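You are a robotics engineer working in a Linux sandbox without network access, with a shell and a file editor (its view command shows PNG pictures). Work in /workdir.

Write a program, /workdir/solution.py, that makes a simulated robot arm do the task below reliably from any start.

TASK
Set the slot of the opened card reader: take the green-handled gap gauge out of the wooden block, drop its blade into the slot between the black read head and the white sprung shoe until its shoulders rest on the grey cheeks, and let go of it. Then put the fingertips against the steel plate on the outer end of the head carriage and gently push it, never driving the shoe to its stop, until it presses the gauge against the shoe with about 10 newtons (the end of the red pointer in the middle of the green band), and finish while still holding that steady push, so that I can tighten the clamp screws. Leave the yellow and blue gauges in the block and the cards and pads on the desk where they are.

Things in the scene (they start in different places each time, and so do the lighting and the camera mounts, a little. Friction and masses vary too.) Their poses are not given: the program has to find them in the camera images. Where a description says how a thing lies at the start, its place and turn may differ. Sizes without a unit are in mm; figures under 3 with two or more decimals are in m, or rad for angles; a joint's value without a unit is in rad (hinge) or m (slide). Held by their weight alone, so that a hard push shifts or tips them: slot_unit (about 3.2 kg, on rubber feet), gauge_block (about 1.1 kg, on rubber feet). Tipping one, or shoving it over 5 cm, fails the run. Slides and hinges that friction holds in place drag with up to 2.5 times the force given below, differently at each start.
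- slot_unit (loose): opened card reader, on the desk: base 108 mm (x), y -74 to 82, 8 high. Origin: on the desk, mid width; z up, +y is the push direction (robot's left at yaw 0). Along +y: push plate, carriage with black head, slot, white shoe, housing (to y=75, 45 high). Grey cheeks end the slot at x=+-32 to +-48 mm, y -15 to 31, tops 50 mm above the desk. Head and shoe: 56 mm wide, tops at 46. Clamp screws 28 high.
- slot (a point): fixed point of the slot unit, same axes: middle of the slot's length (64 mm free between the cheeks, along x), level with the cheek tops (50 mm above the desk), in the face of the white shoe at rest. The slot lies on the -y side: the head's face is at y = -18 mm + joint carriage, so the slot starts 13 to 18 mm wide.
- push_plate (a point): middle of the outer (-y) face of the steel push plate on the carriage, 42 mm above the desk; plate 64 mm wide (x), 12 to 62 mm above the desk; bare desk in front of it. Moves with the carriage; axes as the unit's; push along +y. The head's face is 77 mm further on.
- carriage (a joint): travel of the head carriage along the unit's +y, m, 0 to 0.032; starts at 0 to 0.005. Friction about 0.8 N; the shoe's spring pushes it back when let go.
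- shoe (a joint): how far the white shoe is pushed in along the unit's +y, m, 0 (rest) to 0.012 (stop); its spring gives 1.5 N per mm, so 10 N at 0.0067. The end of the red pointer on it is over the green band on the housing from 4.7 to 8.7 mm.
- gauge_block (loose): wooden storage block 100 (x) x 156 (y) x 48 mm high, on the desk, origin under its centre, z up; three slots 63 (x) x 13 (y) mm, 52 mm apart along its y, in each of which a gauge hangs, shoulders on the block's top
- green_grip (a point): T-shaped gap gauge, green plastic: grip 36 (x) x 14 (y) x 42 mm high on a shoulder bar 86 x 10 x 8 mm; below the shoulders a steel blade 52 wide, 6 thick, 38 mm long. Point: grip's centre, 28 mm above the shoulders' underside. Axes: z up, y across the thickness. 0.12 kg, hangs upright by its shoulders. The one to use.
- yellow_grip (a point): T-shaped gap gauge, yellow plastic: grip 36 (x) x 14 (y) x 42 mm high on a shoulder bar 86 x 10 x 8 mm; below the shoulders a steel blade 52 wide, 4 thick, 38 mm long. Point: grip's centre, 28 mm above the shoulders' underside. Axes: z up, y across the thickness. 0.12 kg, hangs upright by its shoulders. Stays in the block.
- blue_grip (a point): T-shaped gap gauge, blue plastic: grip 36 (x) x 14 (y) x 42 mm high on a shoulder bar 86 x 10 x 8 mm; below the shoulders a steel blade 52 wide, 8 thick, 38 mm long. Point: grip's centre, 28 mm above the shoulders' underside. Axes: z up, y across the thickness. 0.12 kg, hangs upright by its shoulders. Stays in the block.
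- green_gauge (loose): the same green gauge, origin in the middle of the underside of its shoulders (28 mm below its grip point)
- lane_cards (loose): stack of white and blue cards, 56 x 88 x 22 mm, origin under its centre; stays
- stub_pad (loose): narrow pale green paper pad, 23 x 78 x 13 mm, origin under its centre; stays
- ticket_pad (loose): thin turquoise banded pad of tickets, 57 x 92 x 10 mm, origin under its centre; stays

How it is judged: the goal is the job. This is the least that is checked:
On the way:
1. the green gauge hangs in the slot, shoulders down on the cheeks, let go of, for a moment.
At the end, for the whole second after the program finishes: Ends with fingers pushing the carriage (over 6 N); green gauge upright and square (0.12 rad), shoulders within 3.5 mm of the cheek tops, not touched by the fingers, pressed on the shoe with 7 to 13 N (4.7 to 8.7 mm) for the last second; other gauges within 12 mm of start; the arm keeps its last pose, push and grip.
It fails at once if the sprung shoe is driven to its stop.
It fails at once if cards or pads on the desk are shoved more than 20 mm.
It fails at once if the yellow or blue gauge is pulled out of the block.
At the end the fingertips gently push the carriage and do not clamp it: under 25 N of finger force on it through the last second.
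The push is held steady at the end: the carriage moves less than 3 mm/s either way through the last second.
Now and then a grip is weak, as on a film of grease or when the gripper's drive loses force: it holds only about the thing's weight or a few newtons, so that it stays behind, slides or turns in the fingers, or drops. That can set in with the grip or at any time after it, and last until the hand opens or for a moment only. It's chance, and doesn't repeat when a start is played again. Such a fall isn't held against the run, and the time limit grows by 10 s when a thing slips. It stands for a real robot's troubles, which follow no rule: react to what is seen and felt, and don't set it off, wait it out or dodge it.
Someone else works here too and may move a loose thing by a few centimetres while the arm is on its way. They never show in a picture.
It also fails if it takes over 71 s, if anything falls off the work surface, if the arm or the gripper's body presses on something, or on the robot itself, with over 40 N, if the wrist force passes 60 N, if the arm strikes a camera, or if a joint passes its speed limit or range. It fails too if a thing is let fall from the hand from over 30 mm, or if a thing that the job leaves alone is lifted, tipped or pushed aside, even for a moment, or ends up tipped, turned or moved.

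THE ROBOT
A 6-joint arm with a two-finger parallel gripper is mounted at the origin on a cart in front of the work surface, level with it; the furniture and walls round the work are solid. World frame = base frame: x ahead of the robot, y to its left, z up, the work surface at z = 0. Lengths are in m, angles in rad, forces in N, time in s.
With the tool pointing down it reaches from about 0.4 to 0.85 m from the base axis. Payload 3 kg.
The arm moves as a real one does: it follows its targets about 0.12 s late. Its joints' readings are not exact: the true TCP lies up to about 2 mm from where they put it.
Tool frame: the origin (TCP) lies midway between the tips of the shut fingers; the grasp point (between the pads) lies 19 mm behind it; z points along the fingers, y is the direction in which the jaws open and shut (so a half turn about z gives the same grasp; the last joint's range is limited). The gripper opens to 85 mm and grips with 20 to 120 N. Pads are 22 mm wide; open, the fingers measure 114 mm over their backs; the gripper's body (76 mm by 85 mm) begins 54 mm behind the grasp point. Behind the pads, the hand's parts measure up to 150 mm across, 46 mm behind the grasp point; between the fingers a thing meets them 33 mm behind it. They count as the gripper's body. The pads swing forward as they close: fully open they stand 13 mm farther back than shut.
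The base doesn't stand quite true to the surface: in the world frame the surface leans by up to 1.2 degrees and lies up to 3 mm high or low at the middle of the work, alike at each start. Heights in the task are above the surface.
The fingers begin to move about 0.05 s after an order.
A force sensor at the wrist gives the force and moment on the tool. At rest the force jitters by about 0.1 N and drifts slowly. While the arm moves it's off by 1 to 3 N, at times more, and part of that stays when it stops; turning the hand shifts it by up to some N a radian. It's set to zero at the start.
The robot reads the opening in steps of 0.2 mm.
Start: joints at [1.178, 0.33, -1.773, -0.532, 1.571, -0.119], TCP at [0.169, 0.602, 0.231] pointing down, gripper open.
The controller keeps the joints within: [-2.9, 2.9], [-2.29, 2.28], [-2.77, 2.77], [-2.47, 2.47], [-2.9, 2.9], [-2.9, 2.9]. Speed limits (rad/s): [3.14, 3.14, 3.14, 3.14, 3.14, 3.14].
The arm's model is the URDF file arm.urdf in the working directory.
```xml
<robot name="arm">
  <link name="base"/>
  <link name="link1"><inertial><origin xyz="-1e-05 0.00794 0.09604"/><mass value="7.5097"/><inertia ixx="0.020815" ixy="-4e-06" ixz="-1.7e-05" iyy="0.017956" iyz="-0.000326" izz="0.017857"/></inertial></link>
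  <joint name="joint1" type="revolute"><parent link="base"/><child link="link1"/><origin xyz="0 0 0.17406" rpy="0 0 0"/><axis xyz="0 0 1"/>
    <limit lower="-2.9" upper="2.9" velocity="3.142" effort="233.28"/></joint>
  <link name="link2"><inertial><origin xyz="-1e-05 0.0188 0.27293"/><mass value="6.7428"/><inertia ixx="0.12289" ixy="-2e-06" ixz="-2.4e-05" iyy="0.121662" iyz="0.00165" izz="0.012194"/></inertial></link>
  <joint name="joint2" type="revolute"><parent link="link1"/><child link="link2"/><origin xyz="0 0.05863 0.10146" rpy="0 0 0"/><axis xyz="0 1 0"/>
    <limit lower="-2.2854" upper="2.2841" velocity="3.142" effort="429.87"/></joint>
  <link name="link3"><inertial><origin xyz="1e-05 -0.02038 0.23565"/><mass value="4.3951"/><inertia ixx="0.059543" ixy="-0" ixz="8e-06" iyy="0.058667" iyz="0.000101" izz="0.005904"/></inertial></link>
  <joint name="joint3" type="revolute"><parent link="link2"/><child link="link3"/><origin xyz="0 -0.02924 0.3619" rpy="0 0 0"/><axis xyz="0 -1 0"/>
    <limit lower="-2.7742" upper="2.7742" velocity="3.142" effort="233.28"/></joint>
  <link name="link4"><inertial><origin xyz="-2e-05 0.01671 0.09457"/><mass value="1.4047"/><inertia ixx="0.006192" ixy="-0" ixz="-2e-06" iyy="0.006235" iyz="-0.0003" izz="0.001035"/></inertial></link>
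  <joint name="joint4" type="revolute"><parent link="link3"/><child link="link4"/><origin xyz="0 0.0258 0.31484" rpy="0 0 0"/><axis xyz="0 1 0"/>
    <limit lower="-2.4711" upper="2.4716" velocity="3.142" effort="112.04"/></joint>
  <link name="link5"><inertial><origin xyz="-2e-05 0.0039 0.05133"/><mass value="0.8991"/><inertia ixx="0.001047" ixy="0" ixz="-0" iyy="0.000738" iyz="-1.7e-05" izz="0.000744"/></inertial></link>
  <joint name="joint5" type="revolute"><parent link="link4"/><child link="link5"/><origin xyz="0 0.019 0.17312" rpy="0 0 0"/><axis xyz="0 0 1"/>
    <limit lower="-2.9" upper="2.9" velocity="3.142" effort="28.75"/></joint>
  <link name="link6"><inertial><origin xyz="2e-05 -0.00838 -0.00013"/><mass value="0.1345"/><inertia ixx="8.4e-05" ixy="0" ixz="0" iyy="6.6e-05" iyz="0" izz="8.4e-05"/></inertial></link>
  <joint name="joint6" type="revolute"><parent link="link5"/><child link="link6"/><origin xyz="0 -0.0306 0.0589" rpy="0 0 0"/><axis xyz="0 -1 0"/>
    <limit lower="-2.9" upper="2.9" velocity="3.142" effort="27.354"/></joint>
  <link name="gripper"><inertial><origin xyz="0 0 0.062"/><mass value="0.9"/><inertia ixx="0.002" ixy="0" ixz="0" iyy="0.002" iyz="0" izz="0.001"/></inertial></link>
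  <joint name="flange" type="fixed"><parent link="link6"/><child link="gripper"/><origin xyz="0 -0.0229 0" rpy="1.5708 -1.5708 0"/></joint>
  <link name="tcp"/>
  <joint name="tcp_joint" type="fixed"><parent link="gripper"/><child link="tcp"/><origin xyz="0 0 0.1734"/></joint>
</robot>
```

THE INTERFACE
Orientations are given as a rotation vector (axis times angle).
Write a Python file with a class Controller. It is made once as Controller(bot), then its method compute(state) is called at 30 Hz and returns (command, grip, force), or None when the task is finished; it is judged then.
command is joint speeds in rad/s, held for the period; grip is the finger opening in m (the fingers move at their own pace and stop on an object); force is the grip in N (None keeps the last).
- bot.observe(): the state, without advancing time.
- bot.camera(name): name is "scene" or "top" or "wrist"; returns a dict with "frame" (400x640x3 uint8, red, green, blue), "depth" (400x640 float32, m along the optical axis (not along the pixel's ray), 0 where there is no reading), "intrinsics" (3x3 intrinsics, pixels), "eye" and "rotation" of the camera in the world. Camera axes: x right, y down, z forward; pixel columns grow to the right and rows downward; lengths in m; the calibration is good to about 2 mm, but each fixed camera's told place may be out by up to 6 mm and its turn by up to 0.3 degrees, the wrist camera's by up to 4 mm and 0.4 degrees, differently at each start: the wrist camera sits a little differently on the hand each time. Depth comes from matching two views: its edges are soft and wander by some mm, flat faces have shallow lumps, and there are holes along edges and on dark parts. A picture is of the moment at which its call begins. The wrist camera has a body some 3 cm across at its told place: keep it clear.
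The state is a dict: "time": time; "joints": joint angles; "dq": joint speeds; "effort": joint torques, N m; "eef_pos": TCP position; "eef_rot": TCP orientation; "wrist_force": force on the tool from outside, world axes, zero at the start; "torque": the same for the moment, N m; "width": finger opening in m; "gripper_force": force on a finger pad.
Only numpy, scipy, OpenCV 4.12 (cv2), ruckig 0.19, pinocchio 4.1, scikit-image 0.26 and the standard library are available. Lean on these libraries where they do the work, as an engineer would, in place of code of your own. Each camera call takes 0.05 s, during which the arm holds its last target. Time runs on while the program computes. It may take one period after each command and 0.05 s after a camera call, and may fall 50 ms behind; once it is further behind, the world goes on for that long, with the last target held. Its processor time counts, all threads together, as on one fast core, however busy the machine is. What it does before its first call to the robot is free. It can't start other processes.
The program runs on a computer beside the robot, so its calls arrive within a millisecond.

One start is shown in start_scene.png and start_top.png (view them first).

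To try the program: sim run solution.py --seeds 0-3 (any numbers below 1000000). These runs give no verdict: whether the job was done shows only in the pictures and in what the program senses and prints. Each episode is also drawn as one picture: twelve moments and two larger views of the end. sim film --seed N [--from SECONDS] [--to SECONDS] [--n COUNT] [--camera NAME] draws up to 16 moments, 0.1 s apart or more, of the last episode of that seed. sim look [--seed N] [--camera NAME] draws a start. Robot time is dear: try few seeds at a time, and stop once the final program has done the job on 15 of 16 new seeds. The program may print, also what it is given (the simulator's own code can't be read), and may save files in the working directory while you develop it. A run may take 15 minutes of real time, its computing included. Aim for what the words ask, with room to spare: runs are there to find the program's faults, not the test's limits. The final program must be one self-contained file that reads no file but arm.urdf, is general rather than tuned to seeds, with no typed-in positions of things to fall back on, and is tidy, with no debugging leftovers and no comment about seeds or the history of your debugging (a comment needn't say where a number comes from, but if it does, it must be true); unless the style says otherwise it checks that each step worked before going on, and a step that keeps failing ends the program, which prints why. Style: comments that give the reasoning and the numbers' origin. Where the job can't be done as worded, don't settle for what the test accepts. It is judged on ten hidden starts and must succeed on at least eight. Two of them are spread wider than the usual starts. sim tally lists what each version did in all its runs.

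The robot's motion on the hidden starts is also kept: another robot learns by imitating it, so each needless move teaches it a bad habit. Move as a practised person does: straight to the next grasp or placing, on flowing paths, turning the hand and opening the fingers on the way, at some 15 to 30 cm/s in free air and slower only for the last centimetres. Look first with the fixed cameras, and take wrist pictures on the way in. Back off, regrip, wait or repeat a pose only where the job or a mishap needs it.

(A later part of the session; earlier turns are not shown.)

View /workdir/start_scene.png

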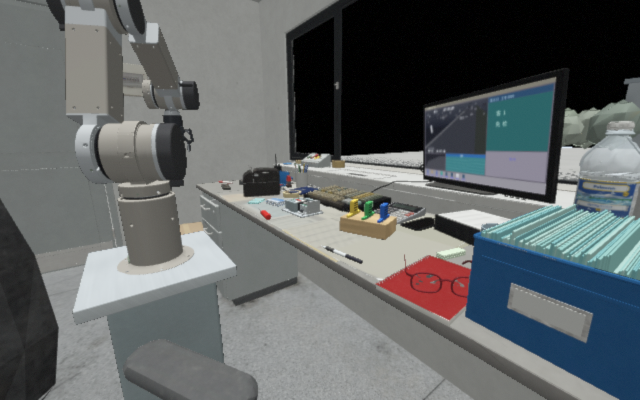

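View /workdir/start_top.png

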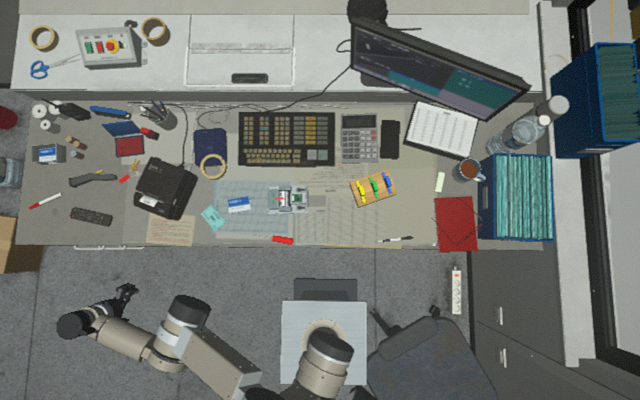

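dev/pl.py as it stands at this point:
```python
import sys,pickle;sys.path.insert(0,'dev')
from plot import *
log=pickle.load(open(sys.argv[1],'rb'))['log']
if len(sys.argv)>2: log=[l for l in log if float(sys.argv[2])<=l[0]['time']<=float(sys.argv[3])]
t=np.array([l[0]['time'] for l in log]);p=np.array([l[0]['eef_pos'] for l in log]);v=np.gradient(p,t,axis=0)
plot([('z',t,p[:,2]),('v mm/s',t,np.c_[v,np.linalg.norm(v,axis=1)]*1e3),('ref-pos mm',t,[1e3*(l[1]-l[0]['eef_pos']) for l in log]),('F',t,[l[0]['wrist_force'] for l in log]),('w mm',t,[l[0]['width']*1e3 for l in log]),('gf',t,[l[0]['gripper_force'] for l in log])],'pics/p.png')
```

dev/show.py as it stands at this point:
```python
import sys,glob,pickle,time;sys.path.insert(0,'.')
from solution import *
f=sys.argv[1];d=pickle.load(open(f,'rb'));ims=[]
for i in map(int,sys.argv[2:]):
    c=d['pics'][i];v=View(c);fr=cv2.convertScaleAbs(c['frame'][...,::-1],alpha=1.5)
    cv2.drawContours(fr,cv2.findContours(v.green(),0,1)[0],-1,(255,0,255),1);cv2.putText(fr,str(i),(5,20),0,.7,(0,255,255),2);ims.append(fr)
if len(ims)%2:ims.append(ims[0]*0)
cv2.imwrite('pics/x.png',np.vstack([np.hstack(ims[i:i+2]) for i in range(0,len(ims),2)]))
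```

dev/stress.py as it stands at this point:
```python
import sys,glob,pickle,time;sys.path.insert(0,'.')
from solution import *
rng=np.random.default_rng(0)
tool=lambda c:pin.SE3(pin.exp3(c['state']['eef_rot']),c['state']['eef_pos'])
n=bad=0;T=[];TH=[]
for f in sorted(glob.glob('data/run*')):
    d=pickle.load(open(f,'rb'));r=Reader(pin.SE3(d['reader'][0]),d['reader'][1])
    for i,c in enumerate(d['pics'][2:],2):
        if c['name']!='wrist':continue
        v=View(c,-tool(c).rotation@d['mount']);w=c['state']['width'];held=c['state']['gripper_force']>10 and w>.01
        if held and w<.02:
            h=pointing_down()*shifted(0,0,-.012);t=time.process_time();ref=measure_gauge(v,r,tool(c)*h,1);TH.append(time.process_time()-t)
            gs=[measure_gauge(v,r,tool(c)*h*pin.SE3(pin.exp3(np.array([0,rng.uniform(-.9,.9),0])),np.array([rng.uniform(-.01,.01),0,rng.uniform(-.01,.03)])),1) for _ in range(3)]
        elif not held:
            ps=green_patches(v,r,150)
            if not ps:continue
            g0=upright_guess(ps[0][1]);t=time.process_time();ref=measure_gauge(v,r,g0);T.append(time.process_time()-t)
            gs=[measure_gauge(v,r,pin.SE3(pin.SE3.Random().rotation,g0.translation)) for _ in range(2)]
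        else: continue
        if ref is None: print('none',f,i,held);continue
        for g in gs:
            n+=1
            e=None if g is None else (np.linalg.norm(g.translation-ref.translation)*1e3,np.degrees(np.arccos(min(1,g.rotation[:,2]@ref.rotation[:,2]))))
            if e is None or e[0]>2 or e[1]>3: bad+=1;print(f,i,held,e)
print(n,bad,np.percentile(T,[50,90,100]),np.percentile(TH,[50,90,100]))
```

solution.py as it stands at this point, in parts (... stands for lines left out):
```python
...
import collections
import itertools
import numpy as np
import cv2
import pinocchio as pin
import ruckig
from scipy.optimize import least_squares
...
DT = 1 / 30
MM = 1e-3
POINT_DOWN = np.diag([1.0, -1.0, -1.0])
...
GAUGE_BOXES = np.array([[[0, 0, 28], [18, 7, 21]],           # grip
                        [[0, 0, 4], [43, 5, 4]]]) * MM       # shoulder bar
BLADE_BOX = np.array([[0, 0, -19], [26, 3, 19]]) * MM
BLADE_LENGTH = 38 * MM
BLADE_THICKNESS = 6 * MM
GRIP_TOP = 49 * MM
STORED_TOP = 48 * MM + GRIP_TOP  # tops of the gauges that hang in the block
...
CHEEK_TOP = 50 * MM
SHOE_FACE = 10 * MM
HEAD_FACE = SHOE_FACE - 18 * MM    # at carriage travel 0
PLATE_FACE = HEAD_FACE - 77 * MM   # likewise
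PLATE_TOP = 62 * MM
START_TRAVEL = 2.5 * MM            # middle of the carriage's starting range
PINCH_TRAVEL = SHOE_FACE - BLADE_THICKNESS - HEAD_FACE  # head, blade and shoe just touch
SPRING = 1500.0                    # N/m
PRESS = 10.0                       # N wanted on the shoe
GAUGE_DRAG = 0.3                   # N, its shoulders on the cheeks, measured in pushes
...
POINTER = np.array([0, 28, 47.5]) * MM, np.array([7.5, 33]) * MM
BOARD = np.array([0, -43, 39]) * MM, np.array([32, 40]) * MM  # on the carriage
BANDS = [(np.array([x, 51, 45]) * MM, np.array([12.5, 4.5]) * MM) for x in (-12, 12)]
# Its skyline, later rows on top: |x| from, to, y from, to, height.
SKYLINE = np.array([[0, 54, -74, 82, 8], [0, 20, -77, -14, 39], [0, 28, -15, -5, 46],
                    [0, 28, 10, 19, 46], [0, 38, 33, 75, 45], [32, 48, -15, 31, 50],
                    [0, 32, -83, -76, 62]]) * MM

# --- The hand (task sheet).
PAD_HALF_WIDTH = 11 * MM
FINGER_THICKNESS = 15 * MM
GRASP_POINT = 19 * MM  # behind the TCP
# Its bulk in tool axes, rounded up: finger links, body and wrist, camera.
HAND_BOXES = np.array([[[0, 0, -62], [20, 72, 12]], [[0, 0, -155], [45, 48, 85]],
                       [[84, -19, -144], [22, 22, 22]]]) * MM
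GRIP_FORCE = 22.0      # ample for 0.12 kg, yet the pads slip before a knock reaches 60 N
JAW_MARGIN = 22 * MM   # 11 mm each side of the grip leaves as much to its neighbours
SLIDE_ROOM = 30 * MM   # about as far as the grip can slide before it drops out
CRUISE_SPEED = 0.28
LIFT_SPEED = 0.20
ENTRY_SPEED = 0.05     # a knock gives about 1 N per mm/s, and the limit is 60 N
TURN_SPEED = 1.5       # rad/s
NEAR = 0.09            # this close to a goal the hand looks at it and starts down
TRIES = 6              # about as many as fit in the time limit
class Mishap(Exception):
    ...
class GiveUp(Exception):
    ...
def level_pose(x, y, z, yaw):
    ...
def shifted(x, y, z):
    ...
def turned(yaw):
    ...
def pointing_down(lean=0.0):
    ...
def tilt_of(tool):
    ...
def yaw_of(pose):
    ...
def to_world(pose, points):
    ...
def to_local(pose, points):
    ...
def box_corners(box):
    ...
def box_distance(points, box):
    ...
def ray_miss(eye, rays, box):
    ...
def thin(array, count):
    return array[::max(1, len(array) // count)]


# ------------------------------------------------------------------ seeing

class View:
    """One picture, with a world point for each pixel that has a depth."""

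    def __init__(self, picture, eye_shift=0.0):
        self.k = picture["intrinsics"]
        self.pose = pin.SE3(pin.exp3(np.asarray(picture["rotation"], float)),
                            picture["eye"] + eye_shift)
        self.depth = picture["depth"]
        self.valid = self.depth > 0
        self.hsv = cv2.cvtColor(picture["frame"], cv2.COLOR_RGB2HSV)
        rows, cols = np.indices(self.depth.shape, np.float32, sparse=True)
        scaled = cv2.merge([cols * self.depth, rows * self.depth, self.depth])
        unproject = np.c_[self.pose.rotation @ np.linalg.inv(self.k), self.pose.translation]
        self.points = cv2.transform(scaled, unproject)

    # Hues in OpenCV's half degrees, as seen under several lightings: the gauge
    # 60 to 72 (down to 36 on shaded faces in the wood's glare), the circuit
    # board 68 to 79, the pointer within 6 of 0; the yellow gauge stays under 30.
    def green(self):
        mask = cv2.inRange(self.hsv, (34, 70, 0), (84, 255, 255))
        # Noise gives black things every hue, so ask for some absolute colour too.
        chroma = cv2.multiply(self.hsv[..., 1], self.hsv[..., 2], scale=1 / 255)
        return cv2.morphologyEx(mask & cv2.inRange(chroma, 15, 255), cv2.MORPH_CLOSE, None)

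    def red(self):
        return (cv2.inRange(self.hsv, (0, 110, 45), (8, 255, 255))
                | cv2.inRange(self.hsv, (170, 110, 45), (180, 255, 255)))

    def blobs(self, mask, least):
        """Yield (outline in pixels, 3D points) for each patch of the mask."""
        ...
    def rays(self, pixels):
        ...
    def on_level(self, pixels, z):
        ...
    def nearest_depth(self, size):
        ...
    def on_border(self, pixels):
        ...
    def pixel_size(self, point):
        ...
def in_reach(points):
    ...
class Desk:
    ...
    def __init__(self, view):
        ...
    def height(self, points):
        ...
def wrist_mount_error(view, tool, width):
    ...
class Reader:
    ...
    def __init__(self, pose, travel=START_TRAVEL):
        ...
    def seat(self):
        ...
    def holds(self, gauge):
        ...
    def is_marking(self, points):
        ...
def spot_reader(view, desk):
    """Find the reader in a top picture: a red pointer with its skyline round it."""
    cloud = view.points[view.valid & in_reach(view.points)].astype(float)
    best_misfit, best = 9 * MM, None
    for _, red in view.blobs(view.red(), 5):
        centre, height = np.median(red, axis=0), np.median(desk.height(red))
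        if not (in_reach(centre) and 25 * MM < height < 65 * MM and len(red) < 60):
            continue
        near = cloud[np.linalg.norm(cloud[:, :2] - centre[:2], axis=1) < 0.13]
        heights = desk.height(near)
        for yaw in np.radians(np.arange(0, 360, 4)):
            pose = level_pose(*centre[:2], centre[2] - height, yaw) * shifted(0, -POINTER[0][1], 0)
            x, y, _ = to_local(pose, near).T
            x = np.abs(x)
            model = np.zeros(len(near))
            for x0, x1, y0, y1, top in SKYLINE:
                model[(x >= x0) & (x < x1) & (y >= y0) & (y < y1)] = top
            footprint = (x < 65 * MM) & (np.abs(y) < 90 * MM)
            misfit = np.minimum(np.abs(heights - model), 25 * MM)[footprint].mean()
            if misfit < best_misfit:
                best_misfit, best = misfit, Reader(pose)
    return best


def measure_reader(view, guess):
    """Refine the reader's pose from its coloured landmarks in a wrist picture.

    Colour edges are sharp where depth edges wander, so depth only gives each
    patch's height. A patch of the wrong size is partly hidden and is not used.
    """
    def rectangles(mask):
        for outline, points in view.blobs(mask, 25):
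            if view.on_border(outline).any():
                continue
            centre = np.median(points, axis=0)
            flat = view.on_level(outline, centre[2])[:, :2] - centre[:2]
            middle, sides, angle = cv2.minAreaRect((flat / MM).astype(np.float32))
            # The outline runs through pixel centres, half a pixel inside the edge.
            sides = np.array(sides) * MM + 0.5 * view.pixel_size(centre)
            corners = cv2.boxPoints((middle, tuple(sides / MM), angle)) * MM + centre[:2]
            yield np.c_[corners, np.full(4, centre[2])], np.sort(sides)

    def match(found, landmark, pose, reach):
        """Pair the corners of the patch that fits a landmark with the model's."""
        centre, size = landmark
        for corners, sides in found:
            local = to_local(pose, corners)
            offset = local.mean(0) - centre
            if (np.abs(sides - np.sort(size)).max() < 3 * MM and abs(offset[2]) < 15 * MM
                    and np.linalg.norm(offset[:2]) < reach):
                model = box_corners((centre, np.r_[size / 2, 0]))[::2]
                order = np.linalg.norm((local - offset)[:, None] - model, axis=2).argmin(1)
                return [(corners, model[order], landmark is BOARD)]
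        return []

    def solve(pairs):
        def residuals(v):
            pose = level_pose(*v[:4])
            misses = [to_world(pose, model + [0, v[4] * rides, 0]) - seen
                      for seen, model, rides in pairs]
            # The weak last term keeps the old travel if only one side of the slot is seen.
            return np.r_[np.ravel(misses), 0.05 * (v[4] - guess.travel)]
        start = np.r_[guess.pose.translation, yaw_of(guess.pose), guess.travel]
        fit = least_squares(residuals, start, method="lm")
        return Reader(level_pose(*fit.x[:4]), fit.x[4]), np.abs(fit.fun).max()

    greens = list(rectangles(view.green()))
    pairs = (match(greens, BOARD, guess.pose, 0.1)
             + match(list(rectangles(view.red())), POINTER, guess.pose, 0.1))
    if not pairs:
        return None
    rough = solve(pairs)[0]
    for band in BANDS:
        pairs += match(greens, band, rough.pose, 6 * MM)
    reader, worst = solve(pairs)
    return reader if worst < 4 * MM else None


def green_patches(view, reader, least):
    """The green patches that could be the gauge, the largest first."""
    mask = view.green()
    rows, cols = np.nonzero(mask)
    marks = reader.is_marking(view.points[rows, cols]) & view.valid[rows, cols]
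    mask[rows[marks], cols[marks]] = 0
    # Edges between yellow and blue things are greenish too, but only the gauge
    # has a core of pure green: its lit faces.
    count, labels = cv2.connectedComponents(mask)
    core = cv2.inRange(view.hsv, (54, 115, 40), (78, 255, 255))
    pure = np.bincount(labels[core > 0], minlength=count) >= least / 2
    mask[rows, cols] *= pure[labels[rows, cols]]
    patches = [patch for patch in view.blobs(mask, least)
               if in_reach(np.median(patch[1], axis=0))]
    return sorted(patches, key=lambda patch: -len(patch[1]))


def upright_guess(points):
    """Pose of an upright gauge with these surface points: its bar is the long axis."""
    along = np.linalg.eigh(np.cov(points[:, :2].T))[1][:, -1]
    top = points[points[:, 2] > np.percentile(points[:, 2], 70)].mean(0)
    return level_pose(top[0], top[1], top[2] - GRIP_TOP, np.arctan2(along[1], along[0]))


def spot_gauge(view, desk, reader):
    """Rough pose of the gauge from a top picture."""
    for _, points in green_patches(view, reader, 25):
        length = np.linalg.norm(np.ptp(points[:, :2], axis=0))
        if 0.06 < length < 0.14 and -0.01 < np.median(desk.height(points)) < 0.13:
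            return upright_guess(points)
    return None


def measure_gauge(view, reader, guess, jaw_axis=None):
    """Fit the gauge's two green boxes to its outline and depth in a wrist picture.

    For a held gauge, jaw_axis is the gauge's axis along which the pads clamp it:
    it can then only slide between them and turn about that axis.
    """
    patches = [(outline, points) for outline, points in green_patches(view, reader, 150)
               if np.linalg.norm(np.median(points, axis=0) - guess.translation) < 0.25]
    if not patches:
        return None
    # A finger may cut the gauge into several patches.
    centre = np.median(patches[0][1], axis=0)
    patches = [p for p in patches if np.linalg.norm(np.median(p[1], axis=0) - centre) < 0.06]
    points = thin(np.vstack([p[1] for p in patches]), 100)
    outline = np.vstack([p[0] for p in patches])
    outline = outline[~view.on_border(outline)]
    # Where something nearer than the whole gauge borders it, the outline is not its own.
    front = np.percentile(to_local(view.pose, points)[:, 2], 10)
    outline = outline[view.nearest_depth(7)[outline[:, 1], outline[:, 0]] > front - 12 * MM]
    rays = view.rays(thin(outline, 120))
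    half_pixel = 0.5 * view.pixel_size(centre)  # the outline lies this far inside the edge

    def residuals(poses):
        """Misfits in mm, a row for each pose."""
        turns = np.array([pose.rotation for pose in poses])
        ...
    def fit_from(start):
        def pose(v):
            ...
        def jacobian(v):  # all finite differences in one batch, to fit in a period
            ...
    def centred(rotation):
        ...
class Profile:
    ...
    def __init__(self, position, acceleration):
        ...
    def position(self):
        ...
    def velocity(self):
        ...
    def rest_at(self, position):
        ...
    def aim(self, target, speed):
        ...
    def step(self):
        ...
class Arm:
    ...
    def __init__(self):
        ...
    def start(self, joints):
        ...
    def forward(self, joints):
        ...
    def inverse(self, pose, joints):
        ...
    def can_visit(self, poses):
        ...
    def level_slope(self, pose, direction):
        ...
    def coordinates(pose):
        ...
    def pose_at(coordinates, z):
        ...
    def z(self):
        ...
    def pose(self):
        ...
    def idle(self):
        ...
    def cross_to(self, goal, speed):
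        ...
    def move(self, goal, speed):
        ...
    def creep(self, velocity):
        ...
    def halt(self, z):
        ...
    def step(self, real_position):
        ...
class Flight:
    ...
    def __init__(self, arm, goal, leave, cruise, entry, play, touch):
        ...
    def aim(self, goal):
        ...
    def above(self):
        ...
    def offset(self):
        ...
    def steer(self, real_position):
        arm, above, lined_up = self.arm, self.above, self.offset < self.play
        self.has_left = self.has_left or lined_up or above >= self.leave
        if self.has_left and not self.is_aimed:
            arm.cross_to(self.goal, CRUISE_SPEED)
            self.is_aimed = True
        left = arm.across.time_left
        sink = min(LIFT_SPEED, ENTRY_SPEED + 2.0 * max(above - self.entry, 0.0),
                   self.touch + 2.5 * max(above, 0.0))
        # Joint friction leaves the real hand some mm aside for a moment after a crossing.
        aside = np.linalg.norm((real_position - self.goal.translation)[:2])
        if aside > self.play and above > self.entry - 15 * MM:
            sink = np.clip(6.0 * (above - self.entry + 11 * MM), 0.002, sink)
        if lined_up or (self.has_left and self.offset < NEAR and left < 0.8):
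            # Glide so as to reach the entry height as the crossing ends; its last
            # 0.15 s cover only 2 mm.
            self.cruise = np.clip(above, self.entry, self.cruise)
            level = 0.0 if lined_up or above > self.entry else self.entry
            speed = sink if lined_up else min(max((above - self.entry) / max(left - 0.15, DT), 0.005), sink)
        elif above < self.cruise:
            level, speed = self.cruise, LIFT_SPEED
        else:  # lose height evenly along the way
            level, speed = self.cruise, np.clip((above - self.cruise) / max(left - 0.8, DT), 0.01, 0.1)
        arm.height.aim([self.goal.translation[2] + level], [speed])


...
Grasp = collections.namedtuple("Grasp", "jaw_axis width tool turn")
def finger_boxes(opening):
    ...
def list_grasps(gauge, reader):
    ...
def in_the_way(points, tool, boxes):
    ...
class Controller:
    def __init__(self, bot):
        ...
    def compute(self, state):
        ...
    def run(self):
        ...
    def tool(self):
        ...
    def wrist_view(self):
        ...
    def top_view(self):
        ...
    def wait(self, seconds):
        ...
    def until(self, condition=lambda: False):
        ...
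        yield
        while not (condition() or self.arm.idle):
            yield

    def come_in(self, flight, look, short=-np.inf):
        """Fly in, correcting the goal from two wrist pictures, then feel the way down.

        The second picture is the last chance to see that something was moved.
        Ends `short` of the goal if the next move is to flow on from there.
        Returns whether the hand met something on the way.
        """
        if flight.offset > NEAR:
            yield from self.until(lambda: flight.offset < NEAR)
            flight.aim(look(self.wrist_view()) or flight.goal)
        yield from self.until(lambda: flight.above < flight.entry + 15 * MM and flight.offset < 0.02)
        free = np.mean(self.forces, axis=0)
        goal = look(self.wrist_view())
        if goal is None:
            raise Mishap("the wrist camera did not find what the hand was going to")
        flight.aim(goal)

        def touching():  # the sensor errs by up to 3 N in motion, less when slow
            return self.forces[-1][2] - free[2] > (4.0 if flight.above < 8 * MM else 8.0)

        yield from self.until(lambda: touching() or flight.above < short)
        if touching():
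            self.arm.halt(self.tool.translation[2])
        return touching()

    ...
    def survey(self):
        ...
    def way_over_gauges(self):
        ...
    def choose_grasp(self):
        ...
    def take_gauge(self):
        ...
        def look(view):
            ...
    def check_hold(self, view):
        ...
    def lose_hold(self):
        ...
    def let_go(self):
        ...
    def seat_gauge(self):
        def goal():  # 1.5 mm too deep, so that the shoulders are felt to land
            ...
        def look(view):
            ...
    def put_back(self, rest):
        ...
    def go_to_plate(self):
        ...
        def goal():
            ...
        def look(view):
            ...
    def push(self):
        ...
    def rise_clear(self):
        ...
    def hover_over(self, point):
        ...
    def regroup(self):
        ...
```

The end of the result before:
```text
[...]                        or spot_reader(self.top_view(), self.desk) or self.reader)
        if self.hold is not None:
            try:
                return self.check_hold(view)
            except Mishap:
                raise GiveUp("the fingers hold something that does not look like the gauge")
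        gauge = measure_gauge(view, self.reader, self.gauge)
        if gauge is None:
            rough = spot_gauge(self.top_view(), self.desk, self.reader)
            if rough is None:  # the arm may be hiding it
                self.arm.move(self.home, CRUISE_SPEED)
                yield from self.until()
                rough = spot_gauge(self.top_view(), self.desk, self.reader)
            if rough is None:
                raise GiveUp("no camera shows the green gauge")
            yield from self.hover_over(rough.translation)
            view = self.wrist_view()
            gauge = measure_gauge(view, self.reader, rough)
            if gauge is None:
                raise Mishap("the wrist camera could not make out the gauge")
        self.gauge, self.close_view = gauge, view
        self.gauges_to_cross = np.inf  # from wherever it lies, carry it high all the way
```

```bash
cd /workdir; python3 dev/pl.py data/run_1799220171128.pkl; cat > dev/light.py <<'E'
import sys,glob,pickle,time;sys.path.insert(0,'.')
src=open('solution.py').read().replace("    return best\n","    M.append(best_misfit*1e3)\n    return best\n");M=[];exec(src)
rng=np.random.default_rng(0)
tool=lambda c:pin.SE3(pin.exp3(c['state']['eef_rot']),c['state']['eef_pos'])
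def alt(c,g): c=dict(c);c['frame']=np.clip(c['frame']*g,0,255).astype('u1');return c
fails=collections.Counter();n=0
for f in sorted(glob.glob('data/run*')):
    d=pickle.load(open(f,'rb'));P=d['pics']
    if len(P)!=12: continue
    t0=View(P[0]);dk=Desk(t0);r0=spot_reader(t0,dk);g0=spot_gauge(t0,dk,r0)
    for k in range(3):
        g=rng.uniform(.55,1.35)*rng.uniform(.88,1.12,3);n+=1
        t=View(alt(P[0],g));r=spot_reader(t,dk)
        if r is None or np.linalg.norm(r.pose.translation-r0.pose.translation)>.012: print('reader top',f,g.round(2));continue
        ga=spot_gauge(t,dk,r)
        if ga is None or np.linalg.norm(ga.translation-g0.translation)>.015: print('gauge top',f,g.round(2),ga and ga.translation);continue
        V=lambda i,g:View(alt(P[i],g),-tool(P[i]).rotation@d['mount'])
        a,b=measure_gauge(V(3,1),r,ga),measure_gauge(V(3,g),r,ga)
        if b is None or np.linalg.norm(a.translation-b.translation)>.0015: print('gauge wrist',f,g.round(2),b and b.translation-a.translation)
        for i in (7,10):
            gs=r if i==7 else Reader(pin.SE3(d['reader'][0]),d['reader'][1])
            a,b=measure_reader(V(i,1),gs),measure_reader(V(i,g),gs)
            if b is None or np.linalg.norm(a.seat.translation-b.seat.translation)>.0015: print('reader wrist',i,f,g.round(2),b and b.seat.translation-a.seat.translation)
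        h=pointing_down()*shifted(0,0,-.012)
        if measure_gauge(V(7,g),r,tool(P[7])*h,1) is None: print('held',f,g.round(2))
print(n,np.percentile(M,[0,50,95,100]))
E
python3 dev/light.py
cat > dev/fuzz.py <<'E'
import sys;sys.path.insert(0,'.')
from solution import *
rng=np.random.default_rng(1);err=0;mx=0;stuck=0
for k in range(400):
    a=Arm();a.start([1.178,.33,-1.773,-.532,1.571,-.119])
    try:
      for leg in range(2):
        g=level_pose(rng.uniform(.45,.65),rng.uniform(-.4,.3),.06,rng.uniform(-.6,.6))*pointing_down()
        f=Flight(a,g,.05,.1,.05,.0025,.008)
        for i in range(600):
            if rng.random()<.03 and f.above>.055: f.aim(level_pose(*rng.normal(0,10**rng.uniform(-7,-2),3),0)*f.goal*turned(rng.normal(0,.01)))
            mx=max(mx,abs(a.step(a.pose.translation)).max())
            if a.idle: break
        if np.linalg.norm(a.pose.translation-f.goal.translation)>1e-4: stuck+=1;print(i,a.pose.translation-f.goal.translation)
    except Exception as e: err+=1;print(str(e)[:150])
print(err,mx,stuck)
E
python3 dev/fuzz.py | tail
```

View /workdir/pics/p.png

```text
held data/run_1799219600727.pkl [1.   0.94 0.94]
held data/run_1799219603833.pkl [1.1  1.3  1.14]
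held data/run_1799219644779.pkl [1.12 1.2  1.15]
reader wrist 10 data/run_1799219773891.pkl [0.77 0.75 0.84] None
gauge top data/run_1799219805672.pkl [1.16 1.4  1.16] None
reader wrist 10 data/run_1799219814871.pkl [0.96 0.78 0.94] None
gauge top data/run_1799220164626.pkl [1.19 1.42 1.17] None
reader wrist 10 data/run_1799220164626.pkl [0.84 0.85 0.95] None
reader wrist 10 data/run_1799220164626.pkl [1.12 1.11 1.27] None
gauge top data/run_1799220171128.pkl [0.87 1.08 0.99] None
gauge top data/run_1799220202861.pkl [1.04 1.12 0.91] None
gauge wrist data/run_1799220208292.pkl [0.65 0.59 0.58] [ 0.00036462 -0.00248109  0.00026215]
gauge top data/run_1799220237316.pkl [1.14 1.27 1.11] None
69 [7.02583038 7.87353266 8.36053401 8.4794303 ]
0 1.9013546310683949 0
```

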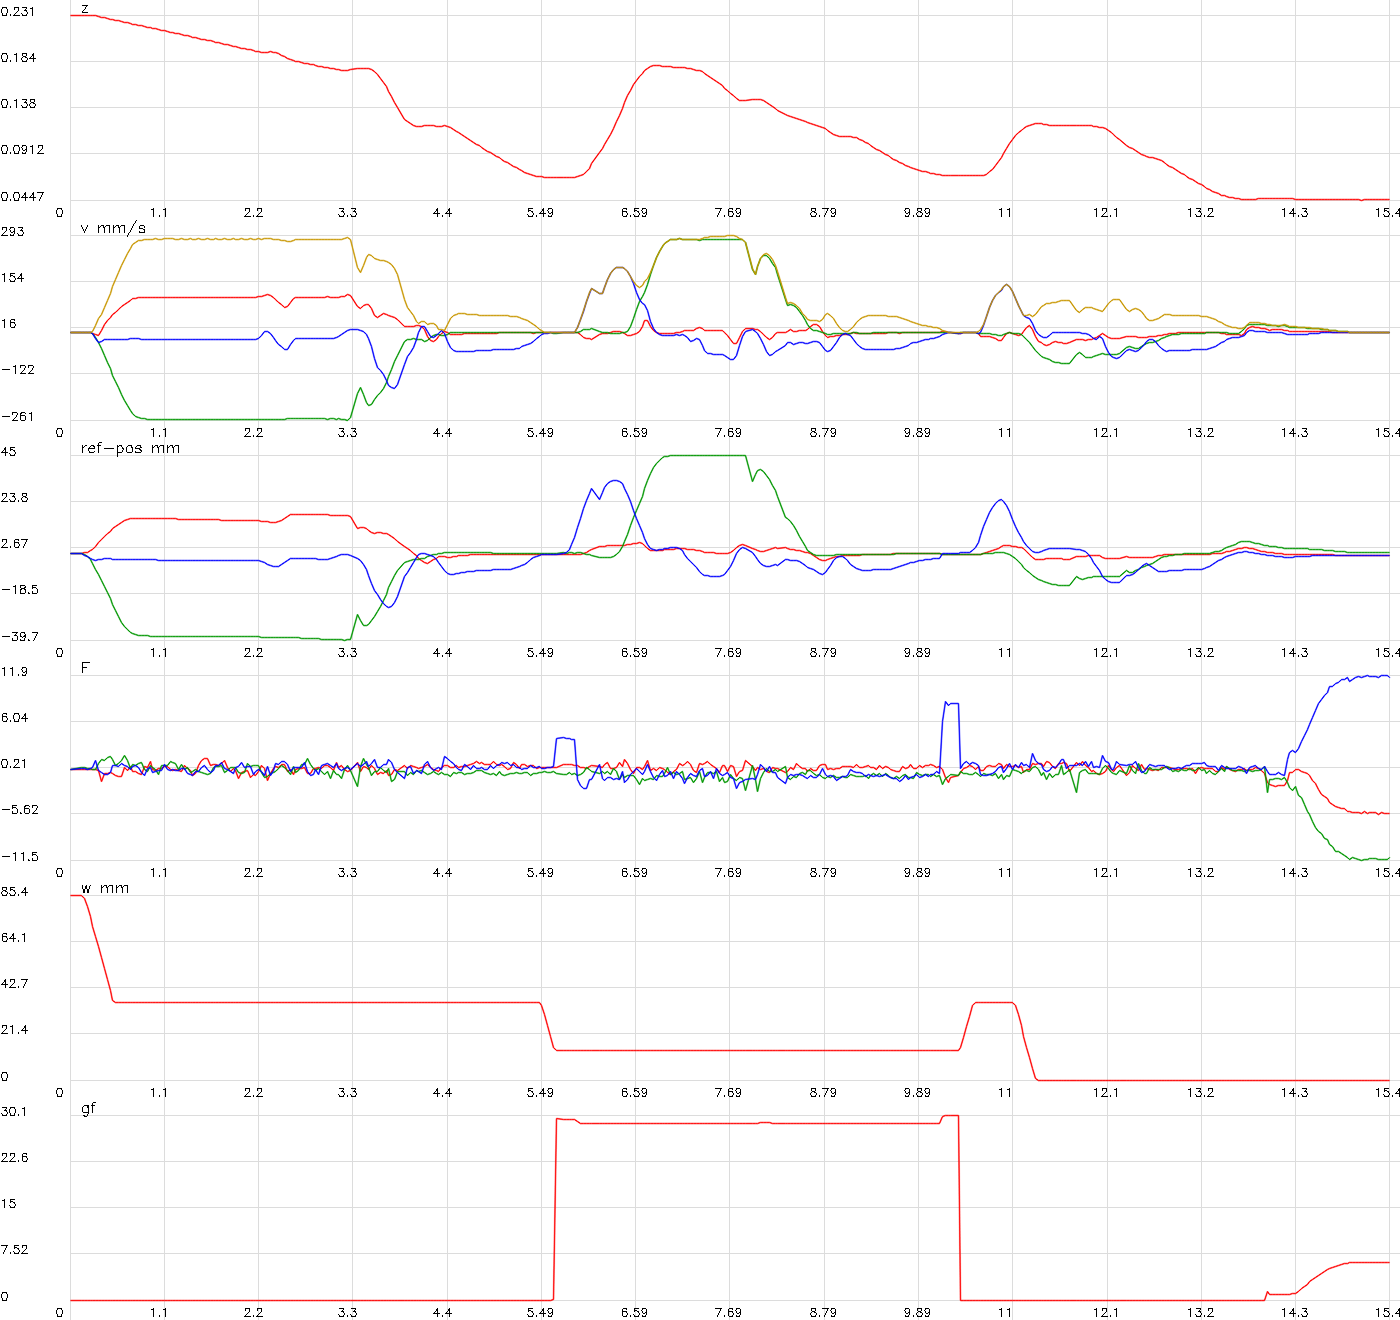

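```bash
cd /workdir; python3 - <<'E'
s=open('solution.py').read()
def rep(a,b):
    global s
    assert s.count(a)==1,(a,s.count(a));s=s.replace(a,b)
a=s.index("    # Hues in OpenCV's half degrees");b=s.index("    def red(self)")
s=s[:a]+'''    def green(self, colour):
        low_hue, high_hue, saturation = colour
        mask = cv2.inRange(self.hsv, (low_hue, saturation, 0), (high_hue, 255, 255))
        # Noise gives black things every hue, so ask for some absolute colour too.
        chroma = cv2.multiply(self.hsv[..., 1], self.hsv[..., 2], scale=1 / 255)
        return cv2.morphologyEx(mask & cv2.inRange(chroma, 12, 255), cv2.MORPH_CLOSE, None)

'''+s[b:]
rep("# --- The hand (task sheet).",'''# --- Greens: least hue, greatest hue (OpenCV's half degrees), least saturation.
# Under several lightings the gauge's lit faces measured 60 to 72, its shaded ones
# down to 36 in the wood's glare, the circuit board 68 to 79, the yellow gauge under 30.
LIT_GREEN = 52, 80, 105
GAUGE_GREEN = 34, 82, 70
MARK_GREEN = 52, 94, 60

# --- The hand (task sheet).''')
rep("rectangles(view.green())","rectangles(view.green(MARK_GREEN))")
rep('''def green_patches(view, reader, least):
    """The green patches that could be the gauge, the largest first."""
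    mask = view.green()
''','''def gauge_patches(view, mask, reader, least):
    """The patches of a green mask that could be the gauge, the largest first."""
''')
rep('''    core = cv2.inRange(view.hsv, (54, 115, 40), (78, 255, 255))
    pure = np.bincount(labels[core > 0], minlength=count) >= least / 2''','''    pure = np.bincount(labels[view.green(LIT_GREEN) > 0], minlength=count) >= least / 2''')
rep("green_patches(view, reader, 25)","gauge_patches(view, view.green(LIT_GREEN), reader, 20)")
rep("0.06 < length < 0.14","0.055 < length < 0.14")
rep('''    patches = [(outline, points) for outline, points in green_patches(view, reader, 150)
''','''    mask, nearest = view.green(GAUGE_GREEN), view.nearest_depth(7)
    if jaw_axis is not None:  # green things far below a held gauge may touch it in the picture
        mask[nearest > to_local(view.pose, guess.translation)[2] + 0.05] = 0
    patches = [(outline, points) for outline, points in gauge_patches(view, mask, reader, 150)
''')
rep("view.nearest_depth(7)[outline[:, 1], outline[:, 0]]","nearest[outline[:, 1], outline[:, 0]]")
rep("best_misfit, best = 9 * MM, None","best_misfit, best = 12 * MM, None  # the true one measures 7 to 8.5 mm")
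rep('''            # Glide so as to reach the entry height as the crossing ends; its last
            # 0.15 s cover only 2 mm.
''','''            # Glide so as to reach the entry height just after the crossing ends.
''')
rep("min(max((above - self.entry) / max(left - 0.15, DT), 0.005), sink)","min(max((above - self.entry) / (left + 0.15), 0.005), sink)")
open('solution.py','w').write(s)
E
sed -i 's/green_patches(v,r,150)/gauge_patches(v,v.green(GAUGE_GREEN),r,150)/' dev/stress.py; sed -i 's/v.green()/v.green(GAUGE_GREEN)/' dev/show.py
python3 dev/light.py; python3 dev/stress.py
```

```text
held data/run_1799219603833.pkl [1.1  1.3  1.14]
gauge top data/run_1799219808314.pkl [0.71 0.83 0.71] [ 0.43132958  0.40501454 -0.03844394]
held data/run_1799219810873.pkl [1.24 1.34 1.17]
gauge top data/run_1799220164626.pkl [1.19 1.42 1.17] [ 0.41200645  0.42232163 -0.03931871]
held data/run_1799220171128.pkl [0.87 1.08 0.99]
69 [7.02583038 7.87353266 8.36053401 8.4794303 ]
data/run_1799219773618.pkl 4 True None
data/run_1799219773618.pkl 5 True None
none data/run_1799219773618.pkl 6 True
none data/run_1799219773618.pkl 7 True
none data/run_1799219773618.pkl 8 True
data/run_1799219814871.pkl 7 True None
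none data/run_1799219814871.pkl 8 True
none data/run_1799220171128.pkl 2 False
745 3 [0.01944894 0.03589636 0.12490724] [0.01532409 0.02420888 0.06721005]
```

```bash
cd /workdir; python3 dev/show.py data/run_1799219773618.pkl 6 8; cp pics/x.png pics/x0.png; python3 dev/show.py data/run_1799219814871.pkl 7 8; cp pics/x.png pics/x1.png;  python3 dev/show.py data/run_1799220171128.pkl 2 7; python3 -c "
import cv2,numpy as np
cv2.imwrite('pics/x.png',np.vstack([cv2.imread('pics/'+n+'.png') for n in ('x0','x1','x')]))"
```

View /workdir/pics/x.png

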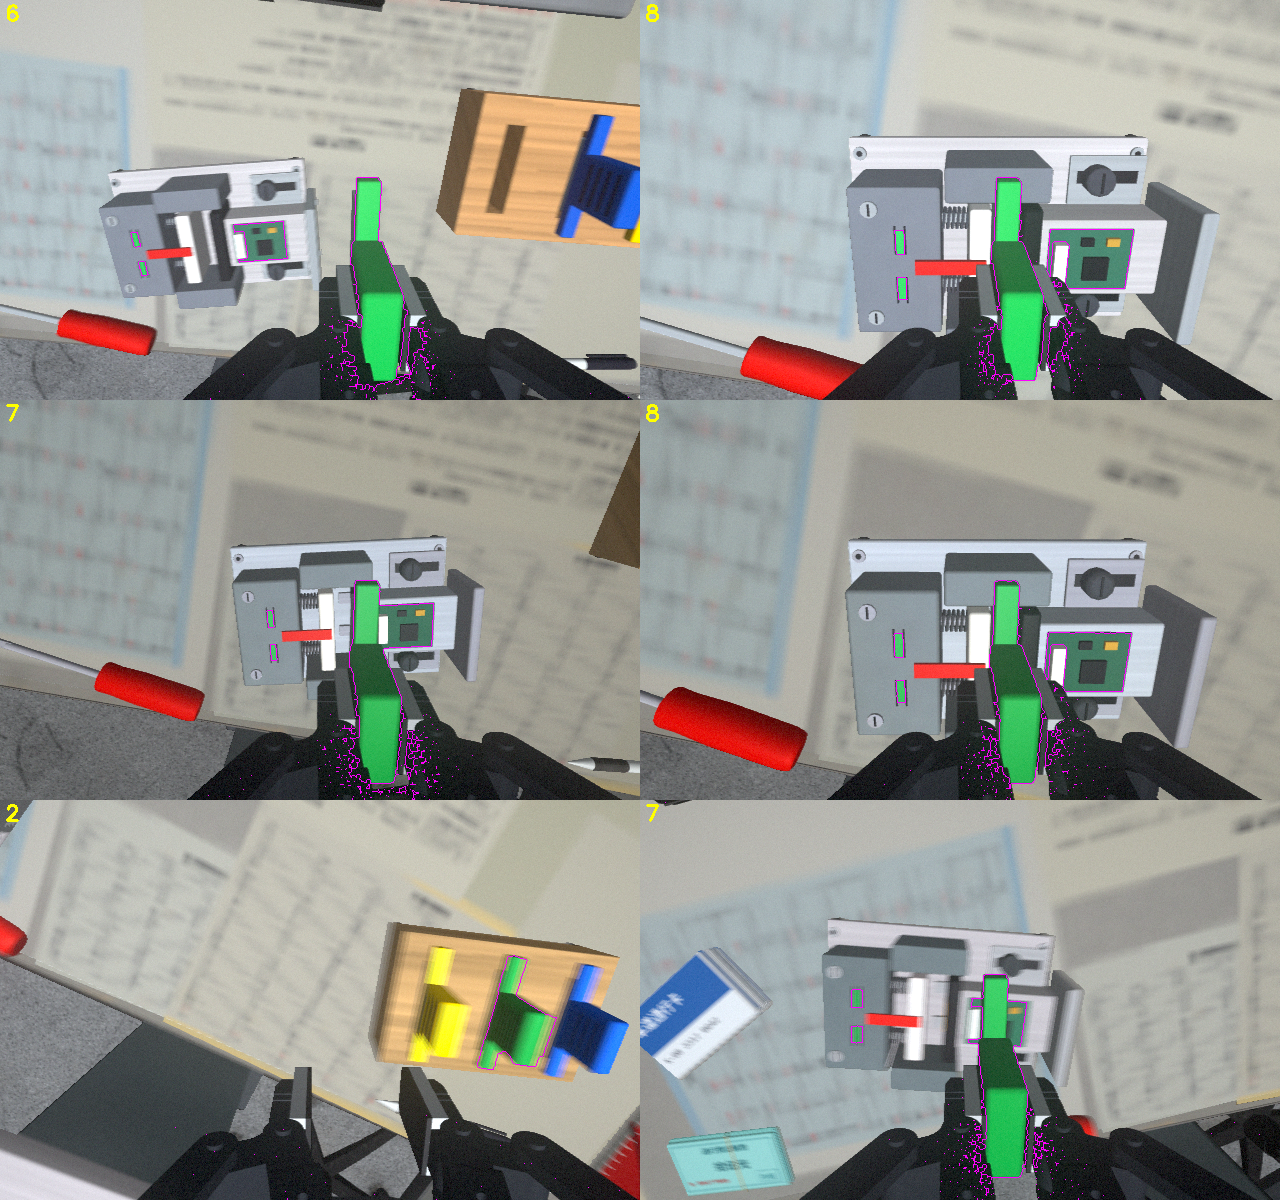

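```bash
cd /workdir; python3 - <<'E'
s=open('solution.py').read()
def rep(a,b):
    global s
    assert s.count(a)==1,(a,s.count(a));s=s.replace(a,b)
rep('''        # Noise gives black things every hue, so ask for some absolute colour too.
''','''        # Black things take any hue from noise, and a tenth or so of the gauge's
        # colour from its glare, so ask for more colour than that.
''')
rep('''        return cv2.morphologyEx(mask & cv2.inRange(chroma, 12, 255), cv2.MORPH_CLOSE, None)''',
'''        least = max(13, int(0.19 * np.percentile(chroma[mask > 0], 95))) if mask.any() else 0
        return cv2.morphologyEx(mask & cv2.inRange(chroma, least, 255), cv2.MORPH_CLOSE, None)''')
a=s.index("def spot_gauge");b=s.index("def measure_gauge")
s=s[:a]+'''def spot_gauge(view, desk, reader):
    """Rough pose of the gauge from a top picture: the highest green patch of its size."""
    found = []
    for _, points in gauge_patches(view, view.green(LIT_GREEN), reader, 20):
        length = np.linalg.norm(np.ptp(points[:, :2], axis=0))
        area = len(points) * view.pixel_size(points.mean(0)) ** 2
        height = np.median(desk.height(points))
        # Its green side measures 22 cm2; the turquoise tickets measure 52.
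        if 0.055 < length < 0.14 and area < 35e-4 and -0.01 < height < 0.13:
            found.append((height, points))
    return upright_guess(max(found, key=lambda patch: patch[0])[1]) if found else None


'''+s[b:]
rep("flight.entry + 15 * MM and flight.offset < 0.02)","flight.entry + 15 * MM and flight.offset < 8 * MM)")
rep('''        The second picture is the last chance to see that something was moved.
''','''        The second picture is the last chance to see that something was moved; it
        waits for the crossing to be all but over, which would blur it.
''')
open('solution.py','w').write(s)
E
python3 dev/light.py; python3 dev/stress.py
```

```text
reader wrist 10 data/run_1799220164626.pkl [1.19 1.42 1.17] None
gauge wrist data/run_1799220171128.pkl [0.87 1.08 0.99] [-9.10747929e-04  1.27233125e-03  8.70573805e-05]
69 [7.02583038 7.87353266 8.36053401 8.4794303 ]
none data/run_1799220171128.pkl 2 False
757 0 [0.02098939 0.10116857 0.20048121] [0.01670998 0.01964183 0.03208761]
```

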